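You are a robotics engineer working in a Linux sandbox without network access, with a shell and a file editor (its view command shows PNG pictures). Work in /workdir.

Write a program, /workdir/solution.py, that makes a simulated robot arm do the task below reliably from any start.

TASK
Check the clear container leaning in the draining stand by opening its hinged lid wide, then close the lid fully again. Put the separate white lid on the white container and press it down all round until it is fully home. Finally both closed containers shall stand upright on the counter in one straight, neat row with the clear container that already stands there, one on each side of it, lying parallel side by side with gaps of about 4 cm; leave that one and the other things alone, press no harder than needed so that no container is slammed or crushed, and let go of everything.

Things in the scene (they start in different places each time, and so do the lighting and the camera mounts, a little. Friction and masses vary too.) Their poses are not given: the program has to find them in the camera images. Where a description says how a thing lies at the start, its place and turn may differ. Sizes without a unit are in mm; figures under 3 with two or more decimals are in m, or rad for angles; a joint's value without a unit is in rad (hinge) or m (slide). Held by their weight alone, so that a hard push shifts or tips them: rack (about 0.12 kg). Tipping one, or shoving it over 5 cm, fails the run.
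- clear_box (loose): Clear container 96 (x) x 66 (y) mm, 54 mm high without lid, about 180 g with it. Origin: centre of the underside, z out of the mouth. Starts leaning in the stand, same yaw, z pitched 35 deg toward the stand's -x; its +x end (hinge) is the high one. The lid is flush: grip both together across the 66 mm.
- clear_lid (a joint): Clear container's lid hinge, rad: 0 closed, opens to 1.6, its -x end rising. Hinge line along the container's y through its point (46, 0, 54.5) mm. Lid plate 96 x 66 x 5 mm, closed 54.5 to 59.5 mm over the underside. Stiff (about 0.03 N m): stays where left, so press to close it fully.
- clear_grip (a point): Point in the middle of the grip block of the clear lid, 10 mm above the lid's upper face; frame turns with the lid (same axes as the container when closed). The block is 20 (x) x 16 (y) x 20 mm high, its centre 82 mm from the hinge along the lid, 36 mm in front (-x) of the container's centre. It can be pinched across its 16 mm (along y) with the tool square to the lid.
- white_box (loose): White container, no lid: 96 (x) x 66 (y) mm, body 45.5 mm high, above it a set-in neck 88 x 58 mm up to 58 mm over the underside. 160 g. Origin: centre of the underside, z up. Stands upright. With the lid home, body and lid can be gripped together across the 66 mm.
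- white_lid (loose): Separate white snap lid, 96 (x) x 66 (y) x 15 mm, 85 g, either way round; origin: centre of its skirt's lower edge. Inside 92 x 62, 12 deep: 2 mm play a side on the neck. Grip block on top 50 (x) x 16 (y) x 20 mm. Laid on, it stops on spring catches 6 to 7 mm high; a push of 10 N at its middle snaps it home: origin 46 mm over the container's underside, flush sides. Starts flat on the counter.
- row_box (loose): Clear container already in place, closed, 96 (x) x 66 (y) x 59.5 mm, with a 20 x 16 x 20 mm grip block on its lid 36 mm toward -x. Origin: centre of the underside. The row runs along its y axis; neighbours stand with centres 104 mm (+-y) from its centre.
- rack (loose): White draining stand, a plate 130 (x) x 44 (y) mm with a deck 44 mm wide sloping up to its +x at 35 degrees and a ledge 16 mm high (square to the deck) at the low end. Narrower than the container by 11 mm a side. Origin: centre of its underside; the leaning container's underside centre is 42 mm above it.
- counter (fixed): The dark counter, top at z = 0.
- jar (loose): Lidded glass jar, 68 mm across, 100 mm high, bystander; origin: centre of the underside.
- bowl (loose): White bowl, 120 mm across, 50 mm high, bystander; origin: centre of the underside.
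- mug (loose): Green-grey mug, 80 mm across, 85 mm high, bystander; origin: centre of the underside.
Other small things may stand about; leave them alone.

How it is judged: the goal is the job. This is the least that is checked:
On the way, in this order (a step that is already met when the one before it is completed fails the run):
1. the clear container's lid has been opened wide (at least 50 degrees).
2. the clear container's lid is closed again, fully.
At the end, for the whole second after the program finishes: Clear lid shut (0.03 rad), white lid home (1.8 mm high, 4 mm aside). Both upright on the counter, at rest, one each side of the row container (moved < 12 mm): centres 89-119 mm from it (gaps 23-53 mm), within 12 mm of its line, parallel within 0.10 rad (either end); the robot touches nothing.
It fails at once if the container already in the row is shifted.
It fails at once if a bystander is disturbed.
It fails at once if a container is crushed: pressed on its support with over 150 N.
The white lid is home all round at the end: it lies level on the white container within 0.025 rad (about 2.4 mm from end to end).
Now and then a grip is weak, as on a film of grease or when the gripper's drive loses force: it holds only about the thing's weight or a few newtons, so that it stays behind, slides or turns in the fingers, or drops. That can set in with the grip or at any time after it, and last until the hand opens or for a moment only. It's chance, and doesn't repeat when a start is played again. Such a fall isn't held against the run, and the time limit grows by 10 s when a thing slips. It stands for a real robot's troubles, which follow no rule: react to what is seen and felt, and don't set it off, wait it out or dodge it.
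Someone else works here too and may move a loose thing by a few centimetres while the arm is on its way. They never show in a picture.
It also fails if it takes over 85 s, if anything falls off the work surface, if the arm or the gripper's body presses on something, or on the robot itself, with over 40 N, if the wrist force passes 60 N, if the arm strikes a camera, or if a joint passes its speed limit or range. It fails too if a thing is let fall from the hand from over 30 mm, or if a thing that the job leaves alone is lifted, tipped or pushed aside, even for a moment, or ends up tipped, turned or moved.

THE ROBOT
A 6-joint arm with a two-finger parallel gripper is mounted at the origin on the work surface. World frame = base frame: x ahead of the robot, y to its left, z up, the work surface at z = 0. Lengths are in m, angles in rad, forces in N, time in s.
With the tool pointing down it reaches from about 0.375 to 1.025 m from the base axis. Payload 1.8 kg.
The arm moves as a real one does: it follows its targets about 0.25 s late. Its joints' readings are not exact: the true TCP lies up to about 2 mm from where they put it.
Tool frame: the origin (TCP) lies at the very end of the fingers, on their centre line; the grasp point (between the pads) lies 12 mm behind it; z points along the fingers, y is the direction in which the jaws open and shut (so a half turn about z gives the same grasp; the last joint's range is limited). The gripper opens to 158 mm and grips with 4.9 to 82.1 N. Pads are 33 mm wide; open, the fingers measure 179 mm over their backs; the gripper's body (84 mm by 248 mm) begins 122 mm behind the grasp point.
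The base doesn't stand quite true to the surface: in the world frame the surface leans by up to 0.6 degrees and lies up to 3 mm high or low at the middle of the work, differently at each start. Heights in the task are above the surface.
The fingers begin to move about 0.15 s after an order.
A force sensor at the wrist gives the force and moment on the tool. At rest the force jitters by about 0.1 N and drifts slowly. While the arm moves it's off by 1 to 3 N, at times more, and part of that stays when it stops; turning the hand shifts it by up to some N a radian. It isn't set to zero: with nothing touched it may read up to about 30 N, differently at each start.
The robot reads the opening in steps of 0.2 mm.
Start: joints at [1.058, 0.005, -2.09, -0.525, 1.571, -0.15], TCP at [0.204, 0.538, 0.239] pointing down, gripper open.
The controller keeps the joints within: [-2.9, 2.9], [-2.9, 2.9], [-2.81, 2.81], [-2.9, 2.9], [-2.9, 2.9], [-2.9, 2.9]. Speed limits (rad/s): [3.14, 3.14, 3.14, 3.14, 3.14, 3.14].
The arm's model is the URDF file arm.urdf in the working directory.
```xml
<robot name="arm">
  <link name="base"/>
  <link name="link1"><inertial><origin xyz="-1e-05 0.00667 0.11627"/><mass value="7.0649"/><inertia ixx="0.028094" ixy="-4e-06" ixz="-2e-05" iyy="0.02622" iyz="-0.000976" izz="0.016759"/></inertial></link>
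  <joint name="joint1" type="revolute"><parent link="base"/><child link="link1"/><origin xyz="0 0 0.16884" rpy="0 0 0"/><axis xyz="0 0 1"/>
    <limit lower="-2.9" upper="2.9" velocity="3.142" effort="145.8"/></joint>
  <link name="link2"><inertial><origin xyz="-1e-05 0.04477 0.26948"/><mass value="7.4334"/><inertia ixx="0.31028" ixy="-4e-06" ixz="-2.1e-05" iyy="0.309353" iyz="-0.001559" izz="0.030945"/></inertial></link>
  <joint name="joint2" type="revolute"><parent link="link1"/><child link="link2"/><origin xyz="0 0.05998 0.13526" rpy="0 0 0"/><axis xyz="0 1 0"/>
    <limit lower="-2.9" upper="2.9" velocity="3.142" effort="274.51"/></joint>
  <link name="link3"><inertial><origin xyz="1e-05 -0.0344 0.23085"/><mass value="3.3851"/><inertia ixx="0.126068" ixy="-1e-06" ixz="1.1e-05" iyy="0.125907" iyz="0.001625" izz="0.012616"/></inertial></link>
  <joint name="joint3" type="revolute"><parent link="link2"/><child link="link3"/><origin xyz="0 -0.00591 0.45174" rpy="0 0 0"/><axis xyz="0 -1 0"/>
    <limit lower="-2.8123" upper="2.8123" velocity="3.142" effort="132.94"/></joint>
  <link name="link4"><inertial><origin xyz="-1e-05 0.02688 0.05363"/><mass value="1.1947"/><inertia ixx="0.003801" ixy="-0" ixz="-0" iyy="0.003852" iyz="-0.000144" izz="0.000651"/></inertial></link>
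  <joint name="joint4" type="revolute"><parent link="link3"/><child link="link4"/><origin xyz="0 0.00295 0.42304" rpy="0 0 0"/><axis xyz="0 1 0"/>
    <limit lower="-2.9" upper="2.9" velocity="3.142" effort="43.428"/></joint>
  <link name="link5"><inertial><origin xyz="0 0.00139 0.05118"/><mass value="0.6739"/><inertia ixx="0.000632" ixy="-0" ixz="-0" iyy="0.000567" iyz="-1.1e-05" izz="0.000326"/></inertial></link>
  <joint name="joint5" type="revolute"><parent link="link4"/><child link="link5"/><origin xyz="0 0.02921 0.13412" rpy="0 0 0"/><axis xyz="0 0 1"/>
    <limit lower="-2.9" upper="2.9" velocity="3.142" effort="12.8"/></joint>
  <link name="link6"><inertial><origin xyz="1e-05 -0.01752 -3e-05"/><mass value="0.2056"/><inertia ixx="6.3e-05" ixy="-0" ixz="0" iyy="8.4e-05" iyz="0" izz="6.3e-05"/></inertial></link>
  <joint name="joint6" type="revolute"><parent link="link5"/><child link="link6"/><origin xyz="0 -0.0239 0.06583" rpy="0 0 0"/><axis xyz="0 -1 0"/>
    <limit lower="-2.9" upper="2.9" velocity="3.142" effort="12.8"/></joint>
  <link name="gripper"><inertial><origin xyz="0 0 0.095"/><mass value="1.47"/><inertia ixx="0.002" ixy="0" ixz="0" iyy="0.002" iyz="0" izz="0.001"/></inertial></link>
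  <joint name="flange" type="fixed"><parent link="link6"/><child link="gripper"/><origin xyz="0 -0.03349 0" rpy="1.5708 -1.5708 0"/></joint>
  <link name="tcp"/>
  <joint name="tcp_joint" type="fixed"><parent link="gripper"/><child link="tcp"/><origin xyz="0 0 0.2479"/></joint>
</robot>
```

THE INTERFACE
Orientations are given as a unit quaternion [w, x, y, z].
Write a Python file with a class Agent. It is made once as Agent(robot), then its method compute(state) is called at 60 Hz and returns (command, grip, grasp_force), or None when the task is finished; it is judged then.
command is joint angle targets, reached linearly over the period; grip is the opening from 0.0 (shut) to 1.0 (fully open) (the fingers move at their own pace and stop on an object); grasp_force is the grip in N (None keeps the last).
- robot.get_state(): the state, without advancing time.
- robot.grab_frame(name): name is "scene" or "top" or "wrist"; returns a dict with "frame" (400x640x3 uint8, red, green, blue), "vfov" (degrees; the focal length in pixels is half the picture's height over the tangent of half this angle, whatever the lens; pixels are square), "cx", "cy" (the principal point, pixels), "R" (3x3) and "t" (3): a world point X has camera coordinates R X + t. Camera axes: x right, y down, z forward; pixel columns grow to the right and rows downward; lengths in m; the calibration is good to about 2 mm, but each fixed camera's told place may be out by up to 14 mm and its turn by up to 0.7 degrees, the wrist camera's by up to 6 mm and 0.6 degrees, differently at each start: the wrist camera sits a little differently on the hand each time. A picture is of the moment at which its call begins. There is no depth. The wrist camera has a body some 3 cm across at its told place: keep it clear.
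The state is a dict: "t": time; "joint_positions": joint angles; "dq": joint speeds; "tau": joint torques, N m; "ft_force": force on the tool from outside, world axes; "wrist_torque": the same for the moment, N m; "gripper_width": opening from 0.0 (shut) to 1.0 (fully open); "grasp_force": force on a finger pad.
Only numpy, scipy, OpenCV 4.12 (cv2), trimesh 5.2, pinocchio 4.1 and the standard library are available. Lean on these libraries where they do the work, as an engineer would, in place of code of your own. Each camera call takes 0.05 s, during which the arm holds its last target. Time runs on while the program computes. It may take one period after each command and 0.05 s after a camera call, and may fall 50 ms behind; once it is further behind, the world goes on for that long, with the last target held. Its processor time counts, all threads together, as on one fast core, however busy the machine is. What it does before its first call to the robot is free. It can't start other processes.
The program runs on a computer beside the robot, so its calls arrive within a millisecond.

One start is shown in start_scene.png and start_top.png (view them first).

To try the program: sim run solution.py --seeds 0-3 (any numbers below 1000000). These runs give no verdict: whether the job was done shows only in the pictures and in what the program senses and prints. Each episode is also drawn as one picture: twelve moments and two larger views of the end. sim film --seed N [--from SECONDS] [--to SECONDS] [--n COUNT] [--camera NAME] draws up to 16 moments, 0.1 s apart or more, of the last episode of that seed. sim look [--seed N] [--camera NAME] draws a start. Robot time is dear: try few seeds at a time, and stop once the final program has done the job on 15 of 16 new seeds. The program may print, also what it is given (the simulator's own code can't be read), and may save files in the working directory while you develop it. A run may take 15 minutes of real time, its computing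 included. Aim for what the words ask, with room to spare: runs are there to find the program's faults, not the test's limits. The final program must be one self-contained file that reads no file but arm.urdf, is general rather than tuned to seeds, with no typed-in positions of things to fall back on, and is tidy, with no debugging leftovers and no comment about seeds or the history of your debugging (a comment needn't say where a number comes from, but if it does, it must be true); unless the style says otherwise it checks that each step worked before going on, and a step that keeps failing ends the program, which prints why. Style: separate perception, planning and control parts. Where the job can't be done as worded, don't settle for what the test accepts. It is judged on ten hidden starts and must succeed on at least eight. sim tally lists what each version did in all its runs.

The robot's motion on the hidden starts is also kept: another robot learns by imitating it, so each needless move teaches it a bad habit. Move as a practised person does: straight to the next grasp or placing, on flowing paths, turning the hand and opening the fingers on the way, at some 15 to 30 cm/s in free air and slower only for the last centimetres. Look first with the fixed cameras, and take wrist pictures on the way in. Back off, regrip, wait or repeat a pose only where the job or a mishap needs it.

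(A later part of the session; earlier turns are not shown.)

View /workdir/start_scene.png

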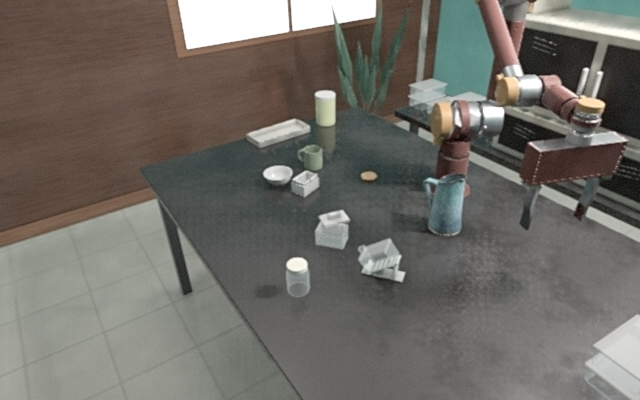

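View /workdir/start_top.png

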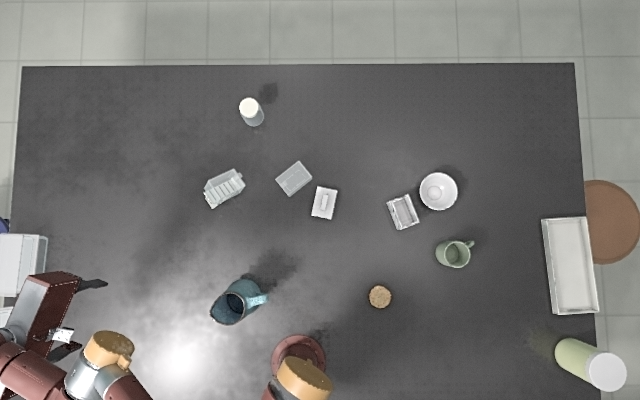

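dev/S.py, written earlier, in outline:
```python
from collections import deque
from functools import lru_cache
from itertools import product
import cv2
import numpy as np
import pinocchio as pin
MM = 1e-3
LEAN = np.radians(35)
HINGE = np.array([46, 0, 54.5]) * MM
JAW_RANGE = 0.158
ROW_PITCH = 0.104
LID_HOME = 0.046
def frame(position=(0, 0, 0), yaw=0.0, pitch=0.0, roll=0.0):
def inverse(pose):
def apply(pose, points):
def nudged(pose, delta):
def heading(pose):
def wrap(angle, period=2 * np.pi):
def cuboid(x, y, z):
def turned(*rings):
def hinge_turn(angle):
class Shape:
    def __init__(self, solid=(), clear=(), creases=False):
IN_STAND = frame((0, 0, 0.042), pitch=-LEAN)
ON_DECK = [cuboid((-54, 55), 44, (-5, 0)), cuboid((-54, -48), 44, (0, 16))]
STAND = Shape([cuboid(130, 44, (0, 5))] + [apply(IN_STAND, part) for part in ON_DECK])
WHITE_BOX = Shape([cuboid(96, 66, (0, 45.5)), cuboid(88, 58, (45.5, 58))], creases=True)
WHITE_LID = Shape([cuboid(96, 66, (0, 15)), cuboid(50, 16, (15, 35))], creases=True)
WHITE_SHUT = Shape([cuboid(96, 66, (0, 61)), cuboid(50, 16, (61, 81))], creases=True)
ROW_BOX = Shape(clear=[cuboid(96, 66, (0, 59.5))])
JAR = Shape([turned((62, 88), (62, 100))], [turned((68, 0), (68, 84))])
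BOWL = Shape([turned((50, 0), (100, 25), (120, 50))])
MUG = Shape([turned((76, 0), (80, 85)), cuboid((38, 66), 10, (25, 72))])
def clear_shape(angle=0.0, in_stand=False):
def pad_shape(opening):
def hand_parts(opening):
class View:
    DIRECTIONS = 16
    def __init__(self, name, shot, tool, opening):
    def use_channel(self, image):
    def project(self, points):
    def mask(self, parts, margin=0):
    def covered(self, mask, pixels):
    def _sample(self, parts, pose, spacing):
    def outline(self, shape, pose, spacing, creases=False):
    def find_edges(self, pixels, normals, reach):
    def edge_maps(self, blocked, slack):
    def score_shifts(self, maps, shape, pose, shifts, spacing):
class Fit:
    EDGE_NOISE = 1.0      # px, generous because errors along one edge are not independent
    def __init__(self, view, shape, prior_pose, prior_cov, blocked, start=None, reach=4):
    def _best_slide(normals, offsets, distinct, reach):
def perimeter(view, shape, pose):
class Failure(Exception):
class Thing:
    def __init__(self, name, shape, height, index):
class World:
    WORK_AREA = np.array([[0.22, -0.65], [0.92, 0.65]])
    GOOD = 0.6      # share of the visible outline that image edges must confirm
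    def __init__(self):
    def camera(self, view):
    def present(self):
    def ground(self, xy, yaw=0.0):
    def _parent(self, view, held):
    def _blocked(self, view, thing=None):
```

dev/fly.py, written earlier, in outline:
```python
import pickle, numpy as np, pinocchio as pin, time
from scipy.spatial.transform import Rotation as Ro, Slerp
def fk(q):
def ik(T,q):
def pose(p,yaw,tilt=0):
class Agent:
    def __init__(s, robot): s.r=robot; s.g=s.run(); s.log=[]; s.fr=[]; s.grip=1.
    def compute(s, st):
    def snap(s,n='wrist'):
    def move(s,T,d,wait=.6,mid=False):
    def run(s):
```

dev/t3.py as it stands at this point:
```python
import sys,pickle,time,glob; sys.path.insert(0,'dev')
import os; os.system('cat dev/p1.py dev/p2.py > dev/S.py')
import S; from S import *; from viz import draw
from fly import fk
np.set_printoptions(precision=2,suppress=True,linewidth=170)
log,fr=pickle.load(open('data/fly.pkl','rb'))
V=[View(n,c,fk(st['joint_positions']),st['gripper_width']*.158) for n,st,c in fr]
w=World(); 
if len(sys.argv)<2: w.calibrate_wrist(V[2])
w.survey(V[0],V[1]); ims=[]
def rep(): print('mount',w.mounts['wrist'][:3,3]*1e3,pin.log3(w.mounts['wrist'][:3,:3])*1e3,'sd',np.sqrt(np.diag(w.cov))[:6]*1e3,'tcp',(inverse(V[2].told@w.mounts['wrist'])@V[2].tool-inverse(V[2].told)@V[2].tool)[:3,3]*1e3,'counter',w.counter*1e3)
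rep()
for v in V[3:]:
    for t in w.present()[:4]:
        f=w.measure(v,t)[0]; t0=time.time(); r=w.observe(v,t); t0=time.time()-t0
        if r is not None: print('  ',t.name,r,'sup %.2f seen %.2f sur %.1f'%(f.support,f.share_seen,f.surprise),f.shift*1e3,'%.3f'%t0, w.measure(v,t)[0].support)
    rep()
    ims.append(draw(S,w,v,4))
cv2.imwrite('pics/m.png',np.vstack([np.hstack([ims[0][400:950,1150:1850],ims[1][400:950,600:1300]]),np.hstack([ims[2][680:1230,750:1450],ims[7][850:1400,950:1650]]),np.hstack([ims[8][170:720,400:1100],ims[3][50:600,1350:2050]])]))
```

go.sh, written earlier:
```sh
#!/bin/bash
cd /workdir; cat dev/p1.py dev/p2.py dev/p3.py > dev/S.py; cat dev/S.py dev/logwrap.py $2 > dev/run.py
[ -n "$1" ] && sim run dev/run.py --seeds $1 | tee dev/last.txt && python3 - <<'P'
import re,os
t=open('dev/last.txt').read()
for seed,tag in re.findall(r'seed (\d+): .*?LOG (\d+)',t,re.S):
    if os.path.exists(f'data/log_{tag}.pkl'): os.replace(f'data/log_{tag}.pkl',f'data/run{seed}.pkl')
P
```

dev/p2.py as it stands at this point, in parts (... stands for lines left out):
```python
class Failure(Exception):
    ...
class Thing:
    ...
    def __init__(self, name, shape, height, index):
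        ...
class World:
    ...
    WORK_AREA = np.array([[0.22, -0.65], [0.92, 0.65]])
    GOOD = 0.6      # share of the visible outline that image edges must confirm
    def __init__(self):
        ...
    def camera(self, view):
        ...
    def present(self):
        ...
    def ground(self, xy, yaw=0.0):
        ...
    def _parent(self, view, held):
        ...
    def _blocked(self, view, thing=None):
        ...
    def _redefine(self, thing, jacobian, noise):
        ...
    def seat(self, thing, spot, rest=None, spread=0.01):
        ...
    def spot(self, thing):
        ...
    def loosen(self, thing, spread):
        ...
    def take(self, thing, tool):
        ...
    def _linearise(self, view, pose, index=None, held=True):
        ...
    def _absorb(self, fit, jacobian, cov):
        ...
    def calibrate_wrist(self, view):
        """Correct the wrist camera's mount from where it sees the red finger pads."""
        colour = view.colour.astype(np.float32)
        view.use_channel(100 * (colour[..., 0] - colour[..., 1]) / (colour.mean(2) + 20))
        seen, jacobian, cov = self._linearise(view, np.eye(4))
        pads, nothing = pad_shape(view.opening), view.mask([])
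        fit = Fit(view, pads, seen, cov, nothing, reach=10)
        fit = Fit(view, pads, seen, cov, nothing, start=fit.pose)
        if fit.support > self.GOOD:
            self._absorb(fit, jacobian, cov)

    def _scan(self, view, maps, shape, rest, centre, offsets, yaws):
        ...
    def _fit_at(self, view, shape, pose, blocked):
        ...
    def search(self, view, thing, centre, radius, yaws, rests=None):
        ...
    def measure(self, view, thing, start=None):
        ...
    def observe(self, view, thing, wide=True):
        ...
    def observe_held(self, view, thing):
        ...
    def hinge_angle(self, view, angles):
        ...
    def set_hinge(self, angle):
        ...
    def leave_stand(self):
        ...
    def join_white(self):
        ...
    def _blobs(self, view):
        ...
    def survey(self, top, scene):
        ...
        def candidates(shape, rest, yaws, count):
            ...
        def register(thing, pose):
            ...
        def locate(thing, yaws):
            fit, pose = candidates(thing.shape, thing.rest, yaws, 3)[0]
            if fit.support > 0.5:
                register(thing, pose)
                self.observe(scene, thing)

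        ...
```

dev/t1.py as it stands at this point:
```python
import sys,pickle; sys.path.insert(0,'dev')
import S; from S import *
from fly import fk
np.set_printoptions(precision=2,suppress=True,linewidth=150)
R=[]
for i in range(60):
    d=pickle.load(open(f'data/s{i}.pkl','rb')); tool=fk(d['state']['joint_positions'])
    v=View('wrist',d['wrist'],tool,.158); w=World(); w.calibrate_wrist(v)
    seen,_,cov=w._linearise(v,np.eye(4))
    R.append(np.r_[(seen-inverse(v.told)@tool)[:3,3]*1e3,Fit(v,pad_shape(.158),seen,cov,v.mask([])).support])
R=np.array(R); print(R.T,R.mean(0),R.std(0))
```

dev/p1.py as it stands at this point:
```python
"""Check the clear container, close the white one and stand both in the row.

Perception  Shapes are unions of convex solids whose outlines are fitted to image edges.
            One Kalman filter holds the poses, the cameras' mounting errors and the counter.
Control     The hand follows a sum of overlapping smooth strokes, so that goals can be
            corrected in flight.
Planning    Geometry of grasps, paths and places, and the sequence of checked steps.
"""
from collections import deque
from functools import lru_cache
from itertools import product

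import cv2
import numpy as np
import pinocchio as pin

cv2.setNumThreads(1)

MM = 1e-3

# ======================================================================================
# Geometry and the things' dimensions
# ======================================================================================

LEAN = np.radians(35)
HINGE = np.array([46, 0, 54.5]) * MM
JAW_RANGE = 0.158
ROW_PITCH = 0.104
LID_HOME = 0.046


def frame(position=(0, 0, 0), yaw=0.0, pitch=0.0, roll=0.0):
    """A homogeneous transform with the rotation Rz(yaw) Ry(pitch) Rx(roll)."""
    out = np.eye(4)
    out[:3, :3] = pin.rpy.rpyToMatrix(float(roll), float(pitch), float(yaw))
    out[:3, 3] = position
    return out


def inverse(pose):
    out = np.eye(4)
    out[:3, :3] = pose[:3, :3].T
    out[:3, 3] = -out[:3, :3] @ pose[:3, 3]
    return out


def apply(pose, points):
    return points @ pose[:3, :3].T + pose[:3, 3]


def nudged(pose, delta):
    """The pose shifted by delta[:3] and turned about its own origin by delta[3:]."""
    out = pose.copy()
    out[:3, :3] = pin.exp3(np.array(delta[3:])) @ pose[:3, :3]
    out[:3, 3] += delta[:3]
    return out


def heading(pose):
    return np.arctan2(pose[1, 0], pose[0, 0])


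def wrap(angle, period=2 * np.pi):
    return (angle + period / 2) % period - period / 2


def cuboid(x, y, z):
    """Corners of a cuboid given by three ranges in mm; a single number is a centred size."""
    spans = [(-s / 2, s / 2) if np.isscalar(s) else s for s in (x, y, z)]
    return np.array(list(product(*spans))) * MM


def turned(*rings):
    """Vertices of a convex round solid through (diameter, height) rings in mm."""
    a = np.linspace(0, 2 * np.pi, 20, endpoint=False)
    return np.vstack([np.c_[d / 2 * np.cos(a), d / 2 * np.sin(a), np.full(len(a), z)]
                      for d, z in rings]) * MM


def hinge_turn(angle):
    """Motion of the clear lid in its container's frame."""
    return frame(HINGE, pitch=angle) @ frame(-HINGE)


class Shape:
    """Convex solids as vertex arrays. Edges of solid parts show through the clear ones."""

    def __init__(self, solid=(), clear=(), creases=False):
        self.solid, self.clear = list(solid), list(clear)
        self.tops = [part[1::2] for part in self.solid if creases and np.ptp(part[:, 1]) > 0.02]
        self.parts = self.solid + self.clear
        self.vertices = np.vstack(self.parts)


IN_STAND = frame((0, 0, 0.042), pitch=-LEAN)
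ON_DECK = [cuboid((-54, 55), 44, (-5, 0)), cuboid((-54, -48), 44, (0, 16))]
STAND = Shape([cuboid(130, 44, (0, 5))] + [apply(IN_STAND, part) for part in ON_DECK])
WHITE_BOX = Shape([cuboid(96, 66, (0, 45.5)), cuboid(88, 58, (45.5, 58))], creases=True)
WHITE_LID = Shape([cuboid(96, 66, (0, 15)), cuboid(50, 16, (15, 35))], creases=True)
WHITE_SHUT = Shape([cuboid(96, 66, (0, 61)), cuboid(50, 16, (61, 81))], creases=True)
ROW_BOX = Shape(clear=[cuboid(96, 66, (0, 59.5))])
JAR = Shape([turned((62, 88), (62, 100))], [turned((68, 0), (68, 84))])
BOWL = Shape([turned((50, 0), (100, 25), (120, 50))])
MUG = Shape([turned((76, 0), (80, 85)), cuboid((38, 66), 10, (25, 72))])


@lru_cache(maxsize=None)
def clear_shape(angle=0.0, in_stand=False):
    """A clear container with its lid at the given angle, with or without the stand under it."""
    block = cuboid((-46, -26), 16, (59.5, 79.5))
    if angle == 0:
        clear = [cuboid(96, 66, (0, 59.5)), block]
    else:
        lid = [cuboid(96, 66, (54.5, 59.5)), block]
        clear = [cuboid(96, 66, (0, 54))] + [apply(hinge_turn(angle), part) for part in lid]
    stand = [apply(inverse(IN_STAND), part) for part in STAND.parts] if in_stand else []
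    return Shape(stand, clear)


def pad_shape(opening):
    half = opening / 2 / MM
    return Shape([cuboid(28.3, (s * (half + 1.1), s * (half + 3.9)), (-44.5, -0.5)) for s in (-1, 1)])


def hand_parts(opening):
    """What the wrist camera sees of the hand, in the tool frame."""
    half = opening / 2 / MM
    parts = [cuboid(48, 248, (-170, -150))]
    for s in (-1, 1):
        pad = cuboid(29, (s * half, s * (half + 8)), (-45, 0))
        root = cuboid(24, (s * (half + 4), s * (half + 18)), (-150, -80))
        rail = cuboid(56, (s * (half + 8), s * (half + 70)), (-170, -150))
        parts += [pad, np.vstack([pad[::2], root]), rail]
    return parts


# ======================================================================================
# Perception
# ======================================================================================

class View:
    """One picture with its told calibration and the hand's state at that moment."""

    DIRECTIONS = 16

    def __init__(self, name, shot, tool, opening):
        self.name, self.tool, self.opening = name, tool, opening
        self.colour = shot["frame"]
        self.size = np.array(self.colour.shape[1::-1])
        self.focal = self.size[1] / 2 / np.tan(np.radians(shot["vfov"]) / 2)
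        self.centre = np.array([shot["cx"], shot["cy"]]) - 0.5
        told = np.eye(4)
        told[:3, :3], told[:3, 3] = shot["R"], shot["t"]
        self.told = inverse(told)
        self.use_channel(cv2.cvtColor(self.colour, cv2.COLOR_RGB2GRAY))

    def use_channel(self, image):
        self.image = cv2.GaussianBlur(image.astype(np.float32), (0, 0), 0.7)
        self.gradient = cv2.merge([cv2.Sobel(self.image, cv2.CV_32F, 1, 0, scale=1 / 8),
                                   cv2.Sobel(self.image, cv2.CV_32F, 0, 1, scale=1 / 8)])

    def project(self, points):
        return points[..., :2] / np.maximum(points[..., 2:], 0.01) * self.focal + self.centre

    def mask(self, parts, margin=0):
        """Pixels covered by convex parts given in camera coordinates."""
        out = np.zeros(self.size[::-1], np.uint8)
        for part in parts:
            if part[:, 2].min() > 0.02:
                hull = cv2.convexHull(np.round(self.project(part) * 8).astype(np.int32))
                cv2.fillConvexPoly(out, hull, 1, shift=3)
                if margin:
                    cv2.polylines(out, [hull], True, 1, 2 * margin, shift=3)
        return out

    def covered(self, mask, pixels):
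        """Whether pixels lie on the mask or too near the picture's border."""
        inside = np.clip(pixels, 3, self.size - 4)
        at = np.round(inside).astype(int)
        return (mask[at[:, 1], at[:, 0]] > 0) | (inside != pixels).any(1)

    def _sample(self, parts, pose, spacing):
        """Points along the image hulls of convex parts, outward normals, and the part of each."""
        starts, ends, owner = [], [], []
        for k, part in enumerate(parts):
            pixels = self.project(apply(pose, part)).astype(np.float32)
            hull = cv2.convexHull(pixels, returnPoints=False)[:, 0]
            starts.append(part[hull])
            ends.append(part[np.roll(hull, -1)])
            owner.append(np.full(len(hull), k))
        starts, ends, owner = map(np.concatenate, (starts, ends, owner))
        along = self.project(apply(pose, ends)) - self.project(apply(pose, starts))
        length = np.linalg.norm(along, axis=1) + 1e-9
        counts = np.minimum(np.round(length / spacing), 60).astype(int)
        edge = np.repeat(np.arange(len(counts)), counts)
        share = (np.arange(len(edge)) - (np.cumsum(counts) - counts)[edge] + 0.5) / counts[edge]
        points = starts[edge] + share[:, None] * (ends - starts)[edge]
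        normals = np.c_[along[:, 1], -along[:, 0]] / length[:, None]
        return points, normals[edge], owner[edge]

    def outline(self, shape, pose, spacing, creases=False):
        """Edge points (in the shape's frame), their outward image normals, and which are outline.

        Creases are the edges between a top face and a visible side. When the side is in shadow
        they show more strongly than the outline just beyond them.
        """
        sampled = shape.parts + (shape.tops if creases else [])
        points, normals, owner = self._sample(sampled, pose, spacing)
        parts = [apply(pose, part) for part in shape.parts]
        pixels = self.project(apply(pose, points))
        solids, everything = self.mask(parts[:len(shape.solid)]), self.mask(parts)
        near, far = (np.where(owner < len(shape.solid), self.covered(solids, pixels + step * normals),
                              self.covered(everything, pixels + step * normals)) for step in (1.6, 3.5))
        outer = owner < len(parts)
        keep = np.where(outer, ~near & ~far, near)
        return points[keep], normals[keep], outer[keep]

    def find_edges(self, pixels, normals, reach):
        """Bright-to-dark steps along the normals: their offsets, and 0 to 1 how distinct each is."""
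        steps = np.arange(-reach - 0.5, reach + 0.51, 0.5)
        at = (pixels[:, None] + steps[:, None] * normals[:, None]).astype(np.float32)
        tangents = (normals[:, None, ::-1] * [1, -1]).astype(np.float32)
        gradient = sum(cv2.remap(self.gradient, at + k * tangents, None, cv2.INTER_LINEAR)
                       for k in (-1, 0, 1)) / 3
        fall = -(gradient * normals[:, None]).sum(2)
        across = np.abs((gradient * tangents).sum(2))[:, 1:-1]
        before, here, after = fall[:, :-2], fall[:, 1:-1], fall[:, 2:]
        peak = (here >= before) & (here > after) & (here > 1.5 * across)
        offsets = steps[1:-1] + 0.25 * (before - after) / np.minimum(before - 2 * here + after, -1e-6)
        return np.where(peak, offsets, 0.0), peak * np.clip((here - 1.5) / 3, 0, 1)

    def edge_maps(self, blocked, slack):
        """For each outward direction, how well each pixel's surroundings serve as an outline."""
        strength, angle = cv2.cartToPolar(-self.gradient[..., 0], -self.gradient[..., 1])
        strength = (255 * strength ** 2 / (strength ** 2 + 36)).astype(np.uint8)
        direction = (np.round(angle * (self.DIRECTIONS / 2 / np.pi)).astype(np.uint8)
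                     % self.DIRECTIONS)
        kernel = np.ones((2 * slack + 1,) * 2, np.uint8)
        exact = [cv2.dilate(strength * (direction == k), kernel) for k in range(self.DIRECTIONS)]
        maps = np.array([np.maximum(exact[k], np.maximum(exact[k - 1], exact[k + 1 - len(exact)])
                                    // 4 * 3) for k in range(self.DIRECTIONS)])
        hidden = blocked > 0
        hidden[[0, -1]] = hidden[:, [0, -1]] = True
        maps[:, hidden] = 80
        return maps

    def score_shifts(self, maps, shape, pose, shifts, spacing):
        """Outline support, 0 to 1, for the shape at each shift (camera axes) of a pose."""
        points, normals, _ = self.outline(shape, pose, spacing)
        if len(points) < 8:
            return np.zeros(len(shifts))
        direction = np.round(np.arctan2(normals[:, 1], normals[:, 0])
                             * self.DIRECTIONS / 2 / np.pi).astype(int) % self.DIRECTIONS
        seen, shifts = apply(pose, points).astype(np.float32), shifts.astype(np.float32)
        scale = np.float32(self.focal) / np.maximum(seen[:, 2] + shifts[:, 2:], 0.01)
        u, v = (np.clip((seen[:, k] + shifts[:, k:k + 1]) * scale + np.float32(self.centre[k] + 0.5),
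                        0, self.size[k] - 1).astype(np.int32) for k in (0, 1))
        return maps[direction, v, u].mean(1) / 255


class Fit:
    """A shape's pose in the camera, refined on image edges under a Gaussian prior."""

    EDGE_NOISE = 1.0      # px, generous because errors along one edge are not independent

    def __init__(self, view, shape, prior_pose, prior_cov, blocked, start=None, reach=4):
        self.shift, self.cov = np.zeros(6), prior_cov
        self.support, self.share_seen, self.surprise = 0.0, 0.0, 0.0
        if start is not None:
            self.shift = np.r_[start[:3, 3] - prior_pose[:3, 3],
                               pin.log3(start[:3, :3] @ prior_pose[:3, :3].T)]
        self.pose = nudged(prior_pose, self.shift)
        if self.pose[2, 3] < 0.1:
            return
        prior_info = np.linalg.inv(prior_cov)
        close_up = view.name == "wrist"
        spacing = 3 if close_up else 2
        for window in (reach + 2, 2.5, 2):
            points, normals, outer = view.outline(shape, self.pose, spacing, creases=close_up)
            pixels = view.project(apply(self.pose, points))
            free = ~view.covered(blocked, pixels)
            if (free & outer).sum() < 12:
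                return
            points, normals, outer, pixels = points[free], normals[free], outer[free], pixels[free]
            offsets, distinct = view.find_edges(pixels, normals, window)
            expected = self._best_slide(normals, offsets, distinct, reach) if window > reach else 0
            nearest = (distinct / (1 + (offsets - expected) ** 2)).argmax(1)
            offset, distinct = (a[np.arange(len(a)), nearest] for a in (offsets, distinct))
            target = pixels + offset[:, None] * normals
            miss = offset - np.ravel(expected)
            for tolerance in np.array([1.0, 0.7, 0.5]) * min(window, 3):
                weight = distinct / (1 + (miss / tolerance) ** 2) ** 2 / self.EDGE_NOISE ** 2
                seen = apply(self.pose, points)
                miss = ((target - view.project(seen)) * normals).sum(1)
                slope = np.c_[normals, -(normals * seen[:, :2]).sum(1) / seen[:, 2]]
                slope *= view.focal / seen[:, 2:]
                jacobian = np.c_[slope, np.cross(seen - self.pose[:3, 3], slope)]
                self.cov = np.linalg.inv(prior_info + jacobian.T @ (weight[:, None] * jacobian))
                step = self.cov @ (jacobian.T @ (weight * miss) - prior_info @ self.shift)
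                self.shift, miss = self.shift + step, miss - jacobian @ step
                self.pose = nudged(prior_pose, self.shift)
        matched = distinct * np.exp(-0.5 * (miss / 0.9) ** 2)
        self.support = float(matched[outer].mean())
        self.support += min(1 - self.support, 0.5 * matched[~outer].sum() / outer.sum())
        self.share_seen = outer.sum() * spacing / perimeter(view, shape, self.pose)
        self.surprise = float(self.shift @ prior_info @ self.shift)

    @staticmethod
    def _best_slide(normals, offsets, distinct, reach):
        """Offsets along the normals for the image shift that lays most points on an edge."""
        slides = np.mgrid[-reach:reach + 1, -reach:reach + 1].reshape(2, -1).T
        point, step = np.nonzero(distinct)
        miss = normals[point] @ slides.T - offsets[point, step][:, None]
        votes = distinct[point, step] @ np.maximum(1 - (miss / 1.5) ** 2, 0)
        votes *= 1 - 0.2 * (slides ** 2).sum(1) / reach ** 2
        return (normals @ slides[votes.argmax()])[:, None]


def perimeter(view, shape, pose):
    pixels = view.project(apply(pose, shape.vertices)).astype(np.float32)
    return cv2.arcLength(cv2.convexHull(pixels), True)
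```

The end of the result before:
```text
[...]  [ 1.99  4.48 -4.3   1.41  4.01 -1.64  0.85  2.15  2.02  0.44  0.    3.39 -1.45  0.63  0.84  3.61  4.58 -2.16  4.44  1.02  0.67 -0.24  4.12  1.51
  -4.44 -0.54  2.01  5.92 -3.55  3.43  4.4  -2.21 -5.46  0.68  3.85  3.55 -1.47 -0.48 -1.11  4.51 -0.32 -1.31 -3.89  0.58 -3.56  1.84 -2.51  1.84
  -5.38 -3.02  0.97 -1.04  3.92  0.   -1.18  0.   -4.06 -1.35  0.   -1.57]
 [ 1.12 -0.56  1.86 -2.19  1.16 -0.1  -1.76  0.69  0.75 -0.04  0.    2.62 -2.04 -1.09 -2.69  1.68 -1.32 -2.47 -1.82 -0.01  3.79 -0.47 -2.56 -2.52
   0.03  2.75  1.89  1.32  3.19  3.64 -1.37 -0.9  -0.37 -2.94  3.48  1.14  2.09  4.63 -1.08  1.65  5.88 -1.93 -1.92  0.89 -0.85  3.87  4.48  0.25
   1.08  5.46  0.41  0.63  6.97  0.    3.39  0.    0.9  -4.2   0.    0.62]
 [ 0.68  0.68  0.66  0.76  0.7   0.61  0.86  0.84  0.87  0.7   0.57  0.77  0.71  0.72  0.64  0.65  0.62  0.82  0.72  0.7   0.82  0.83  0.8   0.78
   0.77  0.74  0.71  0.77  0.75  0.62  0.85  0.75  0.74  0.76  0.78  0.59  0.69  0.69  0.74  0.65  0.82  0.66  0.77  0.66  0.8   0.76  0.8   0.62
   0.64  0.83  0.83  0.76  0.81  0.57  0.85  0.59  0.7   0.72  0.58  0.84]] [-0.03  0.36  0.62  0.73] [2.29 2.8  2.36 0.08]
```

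```bash
cd /workdir; python3 - <<'E'
s=open('dev/p2.py').read()
a=s.index("        view.use_channel(100"); b=s.index("    def _scan")
s=s[:a]+'''        redness = (colour[..., 0] - colour[..., 1]) / (colour.mean(2) + 20)
        view.use_channel(130 * cv2.morphologyEx(redness, cv2.MORPH_CLOSE, np.ones((5, 5))))
        seen, jacobian, cov = self._linearise(view, np.eye(4))
        pads, nothing = pad_shape(view.opening), view.mask([])

        def refine(start, reach):
            return Fit(view, pads, seen, cov, nothing, start, reach)

        fits = [refine(refine(frame((0, 0, depth)) @ seen, 10).pose, 3) for depth in (-0.004, 0, 0.004)]
        fit = max(fits, key=lambda fit: fit.support)
        if fit.support > self.GOOD:
            self._absorb(fit, jacobian, cov)

'''+s[b:]
open('dev/p2.py','w').write(s)
E
dev/go.sh; cat > dev/t7.py <<'E'
import sys,pickle; sys.path.insert(0,'dev')
import S; from S import *
from fly import fk
from scipy.optimize import minimize
np.set_printoptions(precision=2,suppress=True,linewidth=150)
V=[]
for i in range(60):
    d=pickle.load(open(f'data/s{i}.pkl','rb')); tool=fk(d['state']['joint_positions'])
    v=View('wrist',d['wrist'],tool,.158); w=World(); _,_,cov=w._linearise(v,np.eye(4)); w.calibrate_wrist(v); V.append((v,w._linearise(v,np.eye(4))[0],cov))
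def run(p):
    sh=Shape([cuboid(p[0],(s*(79+p[1]),s*(79+p[1]+p[2])),(-p[3],-p[4])) for s in (-1,1)]); R=[]
    for v,X0,cov in V:
        F=Fit(v,sh,inverse(v.told)@v.tool,cov,v.mask([]),X0,3); R.append(np.r_[F.shift*1e3,F.support*100])
    return np.array(R)
def cost(p):
    R=run(p); return -R[:,6].mean()+3*R[:,2].mean()**2
x=np.array([28.3,1.1,2.8,44.5,.5]); print(run(x).mean(0))
r=minimize(cost,x,method='Nelder-Mead',options=dict(maxfev=120,initial_simplex=x+np.vstack([np.zeros(5),np.eye(5)*.7])))
print(r.x); R=run(r.x); print(np.sort(R[:,6]),R.mean(0),R.std(0))
E
python3 dev/t7.py; python3 dev/t1.py;  python3 dev/t3.py | grep mount | sed -n '1p;$p'
```

```text
[-0.12  0.18  0.7   0.49 -0.46 -1.4  77.85]
[27.98  0.75  2.72 44.8   0.55]
[61.44 65.56 66.04 67.75 67.76 68.06 68.62 68.82 69.6  70.83 71.29 71.89 73.12 73.36 73.66 73.67 74.49 74.52 74.53 76.24 76.38 76.7  77.26 77.43
 77.7  77.71 77.87 78.33 78.61 79.23 79.41 80.17 80.5  80.64 80.93 80.98 81.11 81.14 81.17 81.27 81.84 83.52 83.7  83.75 83.76 83.97 84.06 84.22
 84.52 84.94 86.34 86.49 86.93 87.01 87.02 88.33 89.09 89.67 89.91 91.63] [-0.04  0.1  -0.02  0.57 -0.86 -1.01 78.61] [2.28 2.86 2.9  1.76 4.4  4.14 6.91]
[[-3.58  1.45  1.77  0.23  1.85  0.62  1.85 -1.56 -1.45  2.89  2.85 -3.81 -0.68  3.8  -5.15  1.35 -0.09 -0.35  1.5  -2.57  1.45  1.05  0.78  0.25
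  -4.62  4.28 -3.85 -1.32 -2.05 -0.03  0.51  5.34 -0.07 -0.91 -1.64  0.98  2.56 -0.69  2.89  1.31 -3.94  0.61  0.86 -1.55 -0.2   0.52  0.58 -3.28
  -3.65 -2.23  2.07  2.38 -0.82 -0.95 -3.38 -0.51  2.31 -0.09 -1.42 -1.56]
 [ 1.91  4.52 -5.58  1.57  4.07 -1.06  0.8   2.2   2.11  0.37  4.51  3.53 -2.24  0.57  0.01  3.46  4.42 -2.09  3.84  0.82  0.57 -0.14  4.22  1.6
  -4.36 -0.46  1.56  5.55 -3.39  0.58  4.48 -2.13 -5.37  0.75  3.01  0.47 -1.44 -0.64 -0.94  4.36 -0.39 -0.71 -3.89  0.5  -3.49  1.75 -2.45  1.19
  -5.26 -2.99  1.09 -0.99  4.01 -1.15 -1.07 -1.55 -3.98 -1.45 -3.51 -1.46]
 [ 1.22 -0.56  1.85 -2.28  1.17  3.19 -1.67  0.69  0.73  0.26  2.94  2.78 -2.07 -0.75 -2.78  1.6  -1.34 -2.58 -1.93 -0.28  3.86 -0.48 -2.57 -2.52
   0.14  2.64  1.61  0.88  2.91  3.06 -1.33 -1.01 -0.5  -2.98  3.34  4.16  2.05  4.77 -1.26  1.7   5.93 -4.93 -2.    1.05 -0.85  3.93  4.53 -2.75
   1.14  5.4   0.44  0.61  6.97  2.7   3.51 -3.82  0.68 -4.21 -0.52  0.61]
 [ 0.73  0.75  0.69  0.83  0.76  0.85  0.83  0.89  0.88  0.77  0.71  0.83  0.71  0.78  0.68  0.74  0.65  0.84  0.76  0.8   0.82  0.88  0.85  0.81
   0.8   0.79  0.72  0.78  0.8   0.7   0.89  0.8   0.81  0.82  0.71  0.76  0.76  0.74  0.79  0.71  0.81  0.84  0.83  0.71  0.85  0.72  0.82  0.68
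   0.72  0.81  0.87  0.81  0.83  0.82  0.89  0.63  0.76  0.76  0.66  0.91]] [-0.12  0.17  0.62  0.78] [2.27 2.81 2.63 0.07]
mount [-1.79 -3.94  0.58] [2.17 2.02 3.15] sd [1.01 1.02 0.99 4.44 3.93 3.07] tcp [ 1.41  4.51 -0.67] counter [ 1.06 -2.33  4.46]
mount [-2.55 -3.37  1.  ] [2.96 5.44 9.65] sd [0.46 0.5  0.63 1.48 1.34 0.92] tcp [ 1.54  4.22 -1.16] counter [ 2.58 -3.65  3.42]
```

```bash
cd /workdir; python3 - <<'E'
s=open('dev/p2.py').read()
s=s.replace('''        pads, nothing = pad_shape''','''        cov = cov + np.diag(np.square([0.0004, 0.0005, 0.002, 0.003, 0.003, 0.004]))    # colour bleeds
        pads, nothing = pad_shape''').replace('''        if fit.support > self.GOOD:
            self._absorb(fit, jacobian, cov)

    def _scan''','''        if fit.support > 0.5:
            self._absorb(fit, jacobian, cov)

    def _scan''')
open('dev/p2.py','w').write(s)
s=open('dev/p1.py').read()
s=s.replace("cuboid(28.3, (s * (half + 1.1), s * (half + 3.9)), (-44.5, -0.5))","cuboid(28, (s * (half + 0.8), s * (half + 3.5)), (-44.8, -0.5))")
open('dev/p1.py','w').write(s)
E
dev/go.sh 0-2; python3 dev/rep.py 0 plot
```

View /workdir/pics/m.png

```text
seed 0: ran (27.29 s, 0.61 s of it while the program computed)
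  peaks (forces smoothed over 0.04 s; joint_speed as a share of its limit): {'wrist_N': 16.9, 'joint_speed': 0.55}
  printed:
    LOG 914156905
    hinge 1.1 [(0.0, np.float64(0.44), 16.1), (0.3, np.float64(0.4), 16.3), (0.6, np.float64(0.44), 16.7), (0.8, np.float64(0.54), 23.8), (1.0, np.float64(0.66), 19.4), (1.1, np.float64(0.78), 17.8), (1.2, np.float64(0.76), 15.2), (1.3, np.float64(0.6), 13.0)]
    shut True [-3.49640251e-02  9.26480740e-05  6.24024673e-02]
    hinge 0.0 [(0.0, np.float64(0.73), 10.6), (0.03, np.float64(0.67), 19.0), (0.06, np.float64(0.64), 23.4), (0.1, np.float64(0.55), 29.2), (0.15, np.float64(0.44), 19.4)]
    down True [  -0.98300507 -105.40293844    2.02974897]
    final True [ 0.05460333 -0.11153112  0.00089215  0.32158148 -0.54824396 -0.005192  ]
    touch [ 1.81835084 -2.58649119 52.298497  ]
    home [ 3.01936243 -2.54629933 45.76434765]
    down True [ -1.38309028 103.07210403   0.50927357]
seed 1: ran (26.97 s, 0.5 s of it while the program computed)
  peaks (forces smoothed over 0.04 s; joint_speed as a share of its limit): {'wrist_N': 17.62, 'joint_speed': 0.55}
  printed:
    LOG 026925628
    hinge 1.1 [(0.0, np.float64(0.44), 3.7), (0.3, np.float64(0.41), 3.9), (0.6, np.float64(0.48), 8.8), (0.8, np.float64(0.55), 9.8), (1.0, np.float64(0.66), 6.0), (1.1, np.float64(0.8), 3.7), (1.2, np.float64(0.8), 7.0), (1.3, np.float64(0.67), 5.9)]
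    shut True [-0.03534774 -0.00044591  0.06138171]
    hinge 0.0 [(0.0, np.float64(0.8), 14.2), (0.03, np.float64(0.75), 17.1), (0.06, np.float64(0.67), 11.4), (0.1, np.float64(0.61), 8.9), (0.15, np.float64(0.59), 18.5)]
    down True [  -0.61167011 -105.77677912    0.82536288]
    final True [ 0.12088776 -0.00327367 -0.01068694  0.03545496 -0.02520069  0.17491598]
    touch [ 0.76139231 -0.69891562 50.89831221]
    home [ 3.68536255 -1.85864191 45.1743106 ]
    down True [  0.47159565 101.88930367   0.85670045]
seed 2: stopped at 21.40 s: the force at the wrist passed 60 N (21.4 s, 0.51 s of it while the program computed)
  peaks (forces smoothed over 0.04 s; joint_speed as a share of its limit): {'wrist_N': 61.41, 'joint_speed': 0.54}; upsets: ['white_box was moved 19 mm at 17.4 s']
  printed:
    LOG 017477789
    hinge 1.1 [(0.0, np.float64(0.4), 4.8), (0.3, np.float64(0.38), 5.1), (0.6, np.float64(0.49), 6.2), (0.8, np.float64(0.59), 6.7), (1.0, np.float64(0.69), 6.1), (1.1, np.float64(0.74), 4.4), (1.2, np.float64(0.72), 3.0), (1.3, np.float64(0.62), 2.7)]
    shut True [-0.03490754 -0.00031675  0.06136162]
    hinge 0.0 [(0.0, np.float64(0.86), 20.9), (0.03, np.float64(0.83), 27.3), (0.06, np.float64(0.76), 29.6), (0.1, np.float64(0.67), 29.5), (0.15, np.float64(0.62), 33.1)]
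    down True [  0.25628026 104.21389209   1.75191523]
    final True [-0.00646451 -0.00862473 -0.05929181 -0.2424188  -0.48196373  0.08803376]
    touch [ 0.65464041 -1.31493346 50.78696374]
    home [ 3.21059874 -2.86700352 45.02896983]
seed 0 drawn, picture: /workdir/pics/film_65_0.png
seed 1 drawn, picture: /workdir/pics/film_65_1.png
seed 2 drawn, picture: /workdir/pics/film_65_2.png
3 run
```

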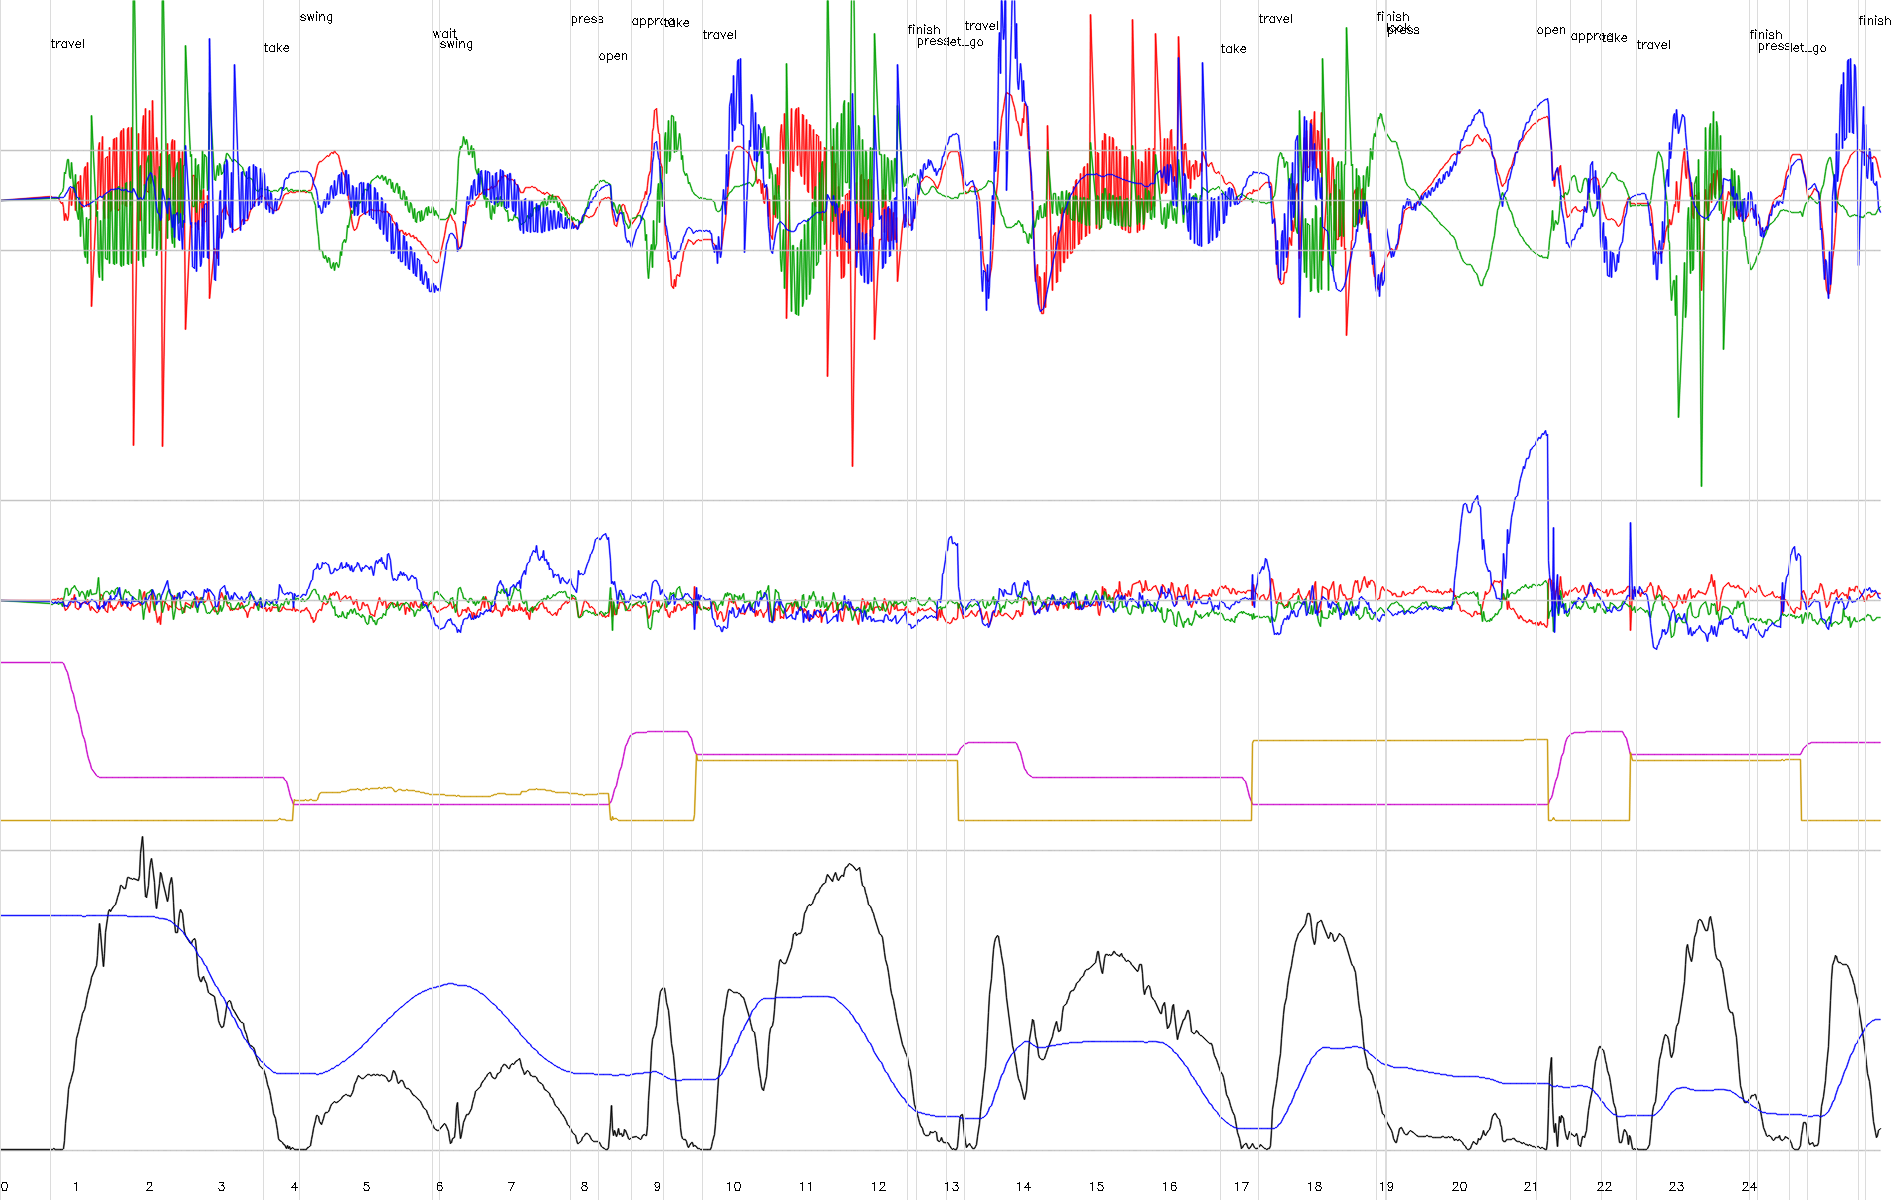

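```bash
cd /workdir; ls data/*.pkl | grep -v '/s[0-9]'; sim film --seed 2 --from 17 --to 21.4 --n 16 --camera wrist;
```

```text
data/fly.pkl
data/run0.pkl
data/run1.pkl
picture: /workdir/pics/part_0_2.png
```

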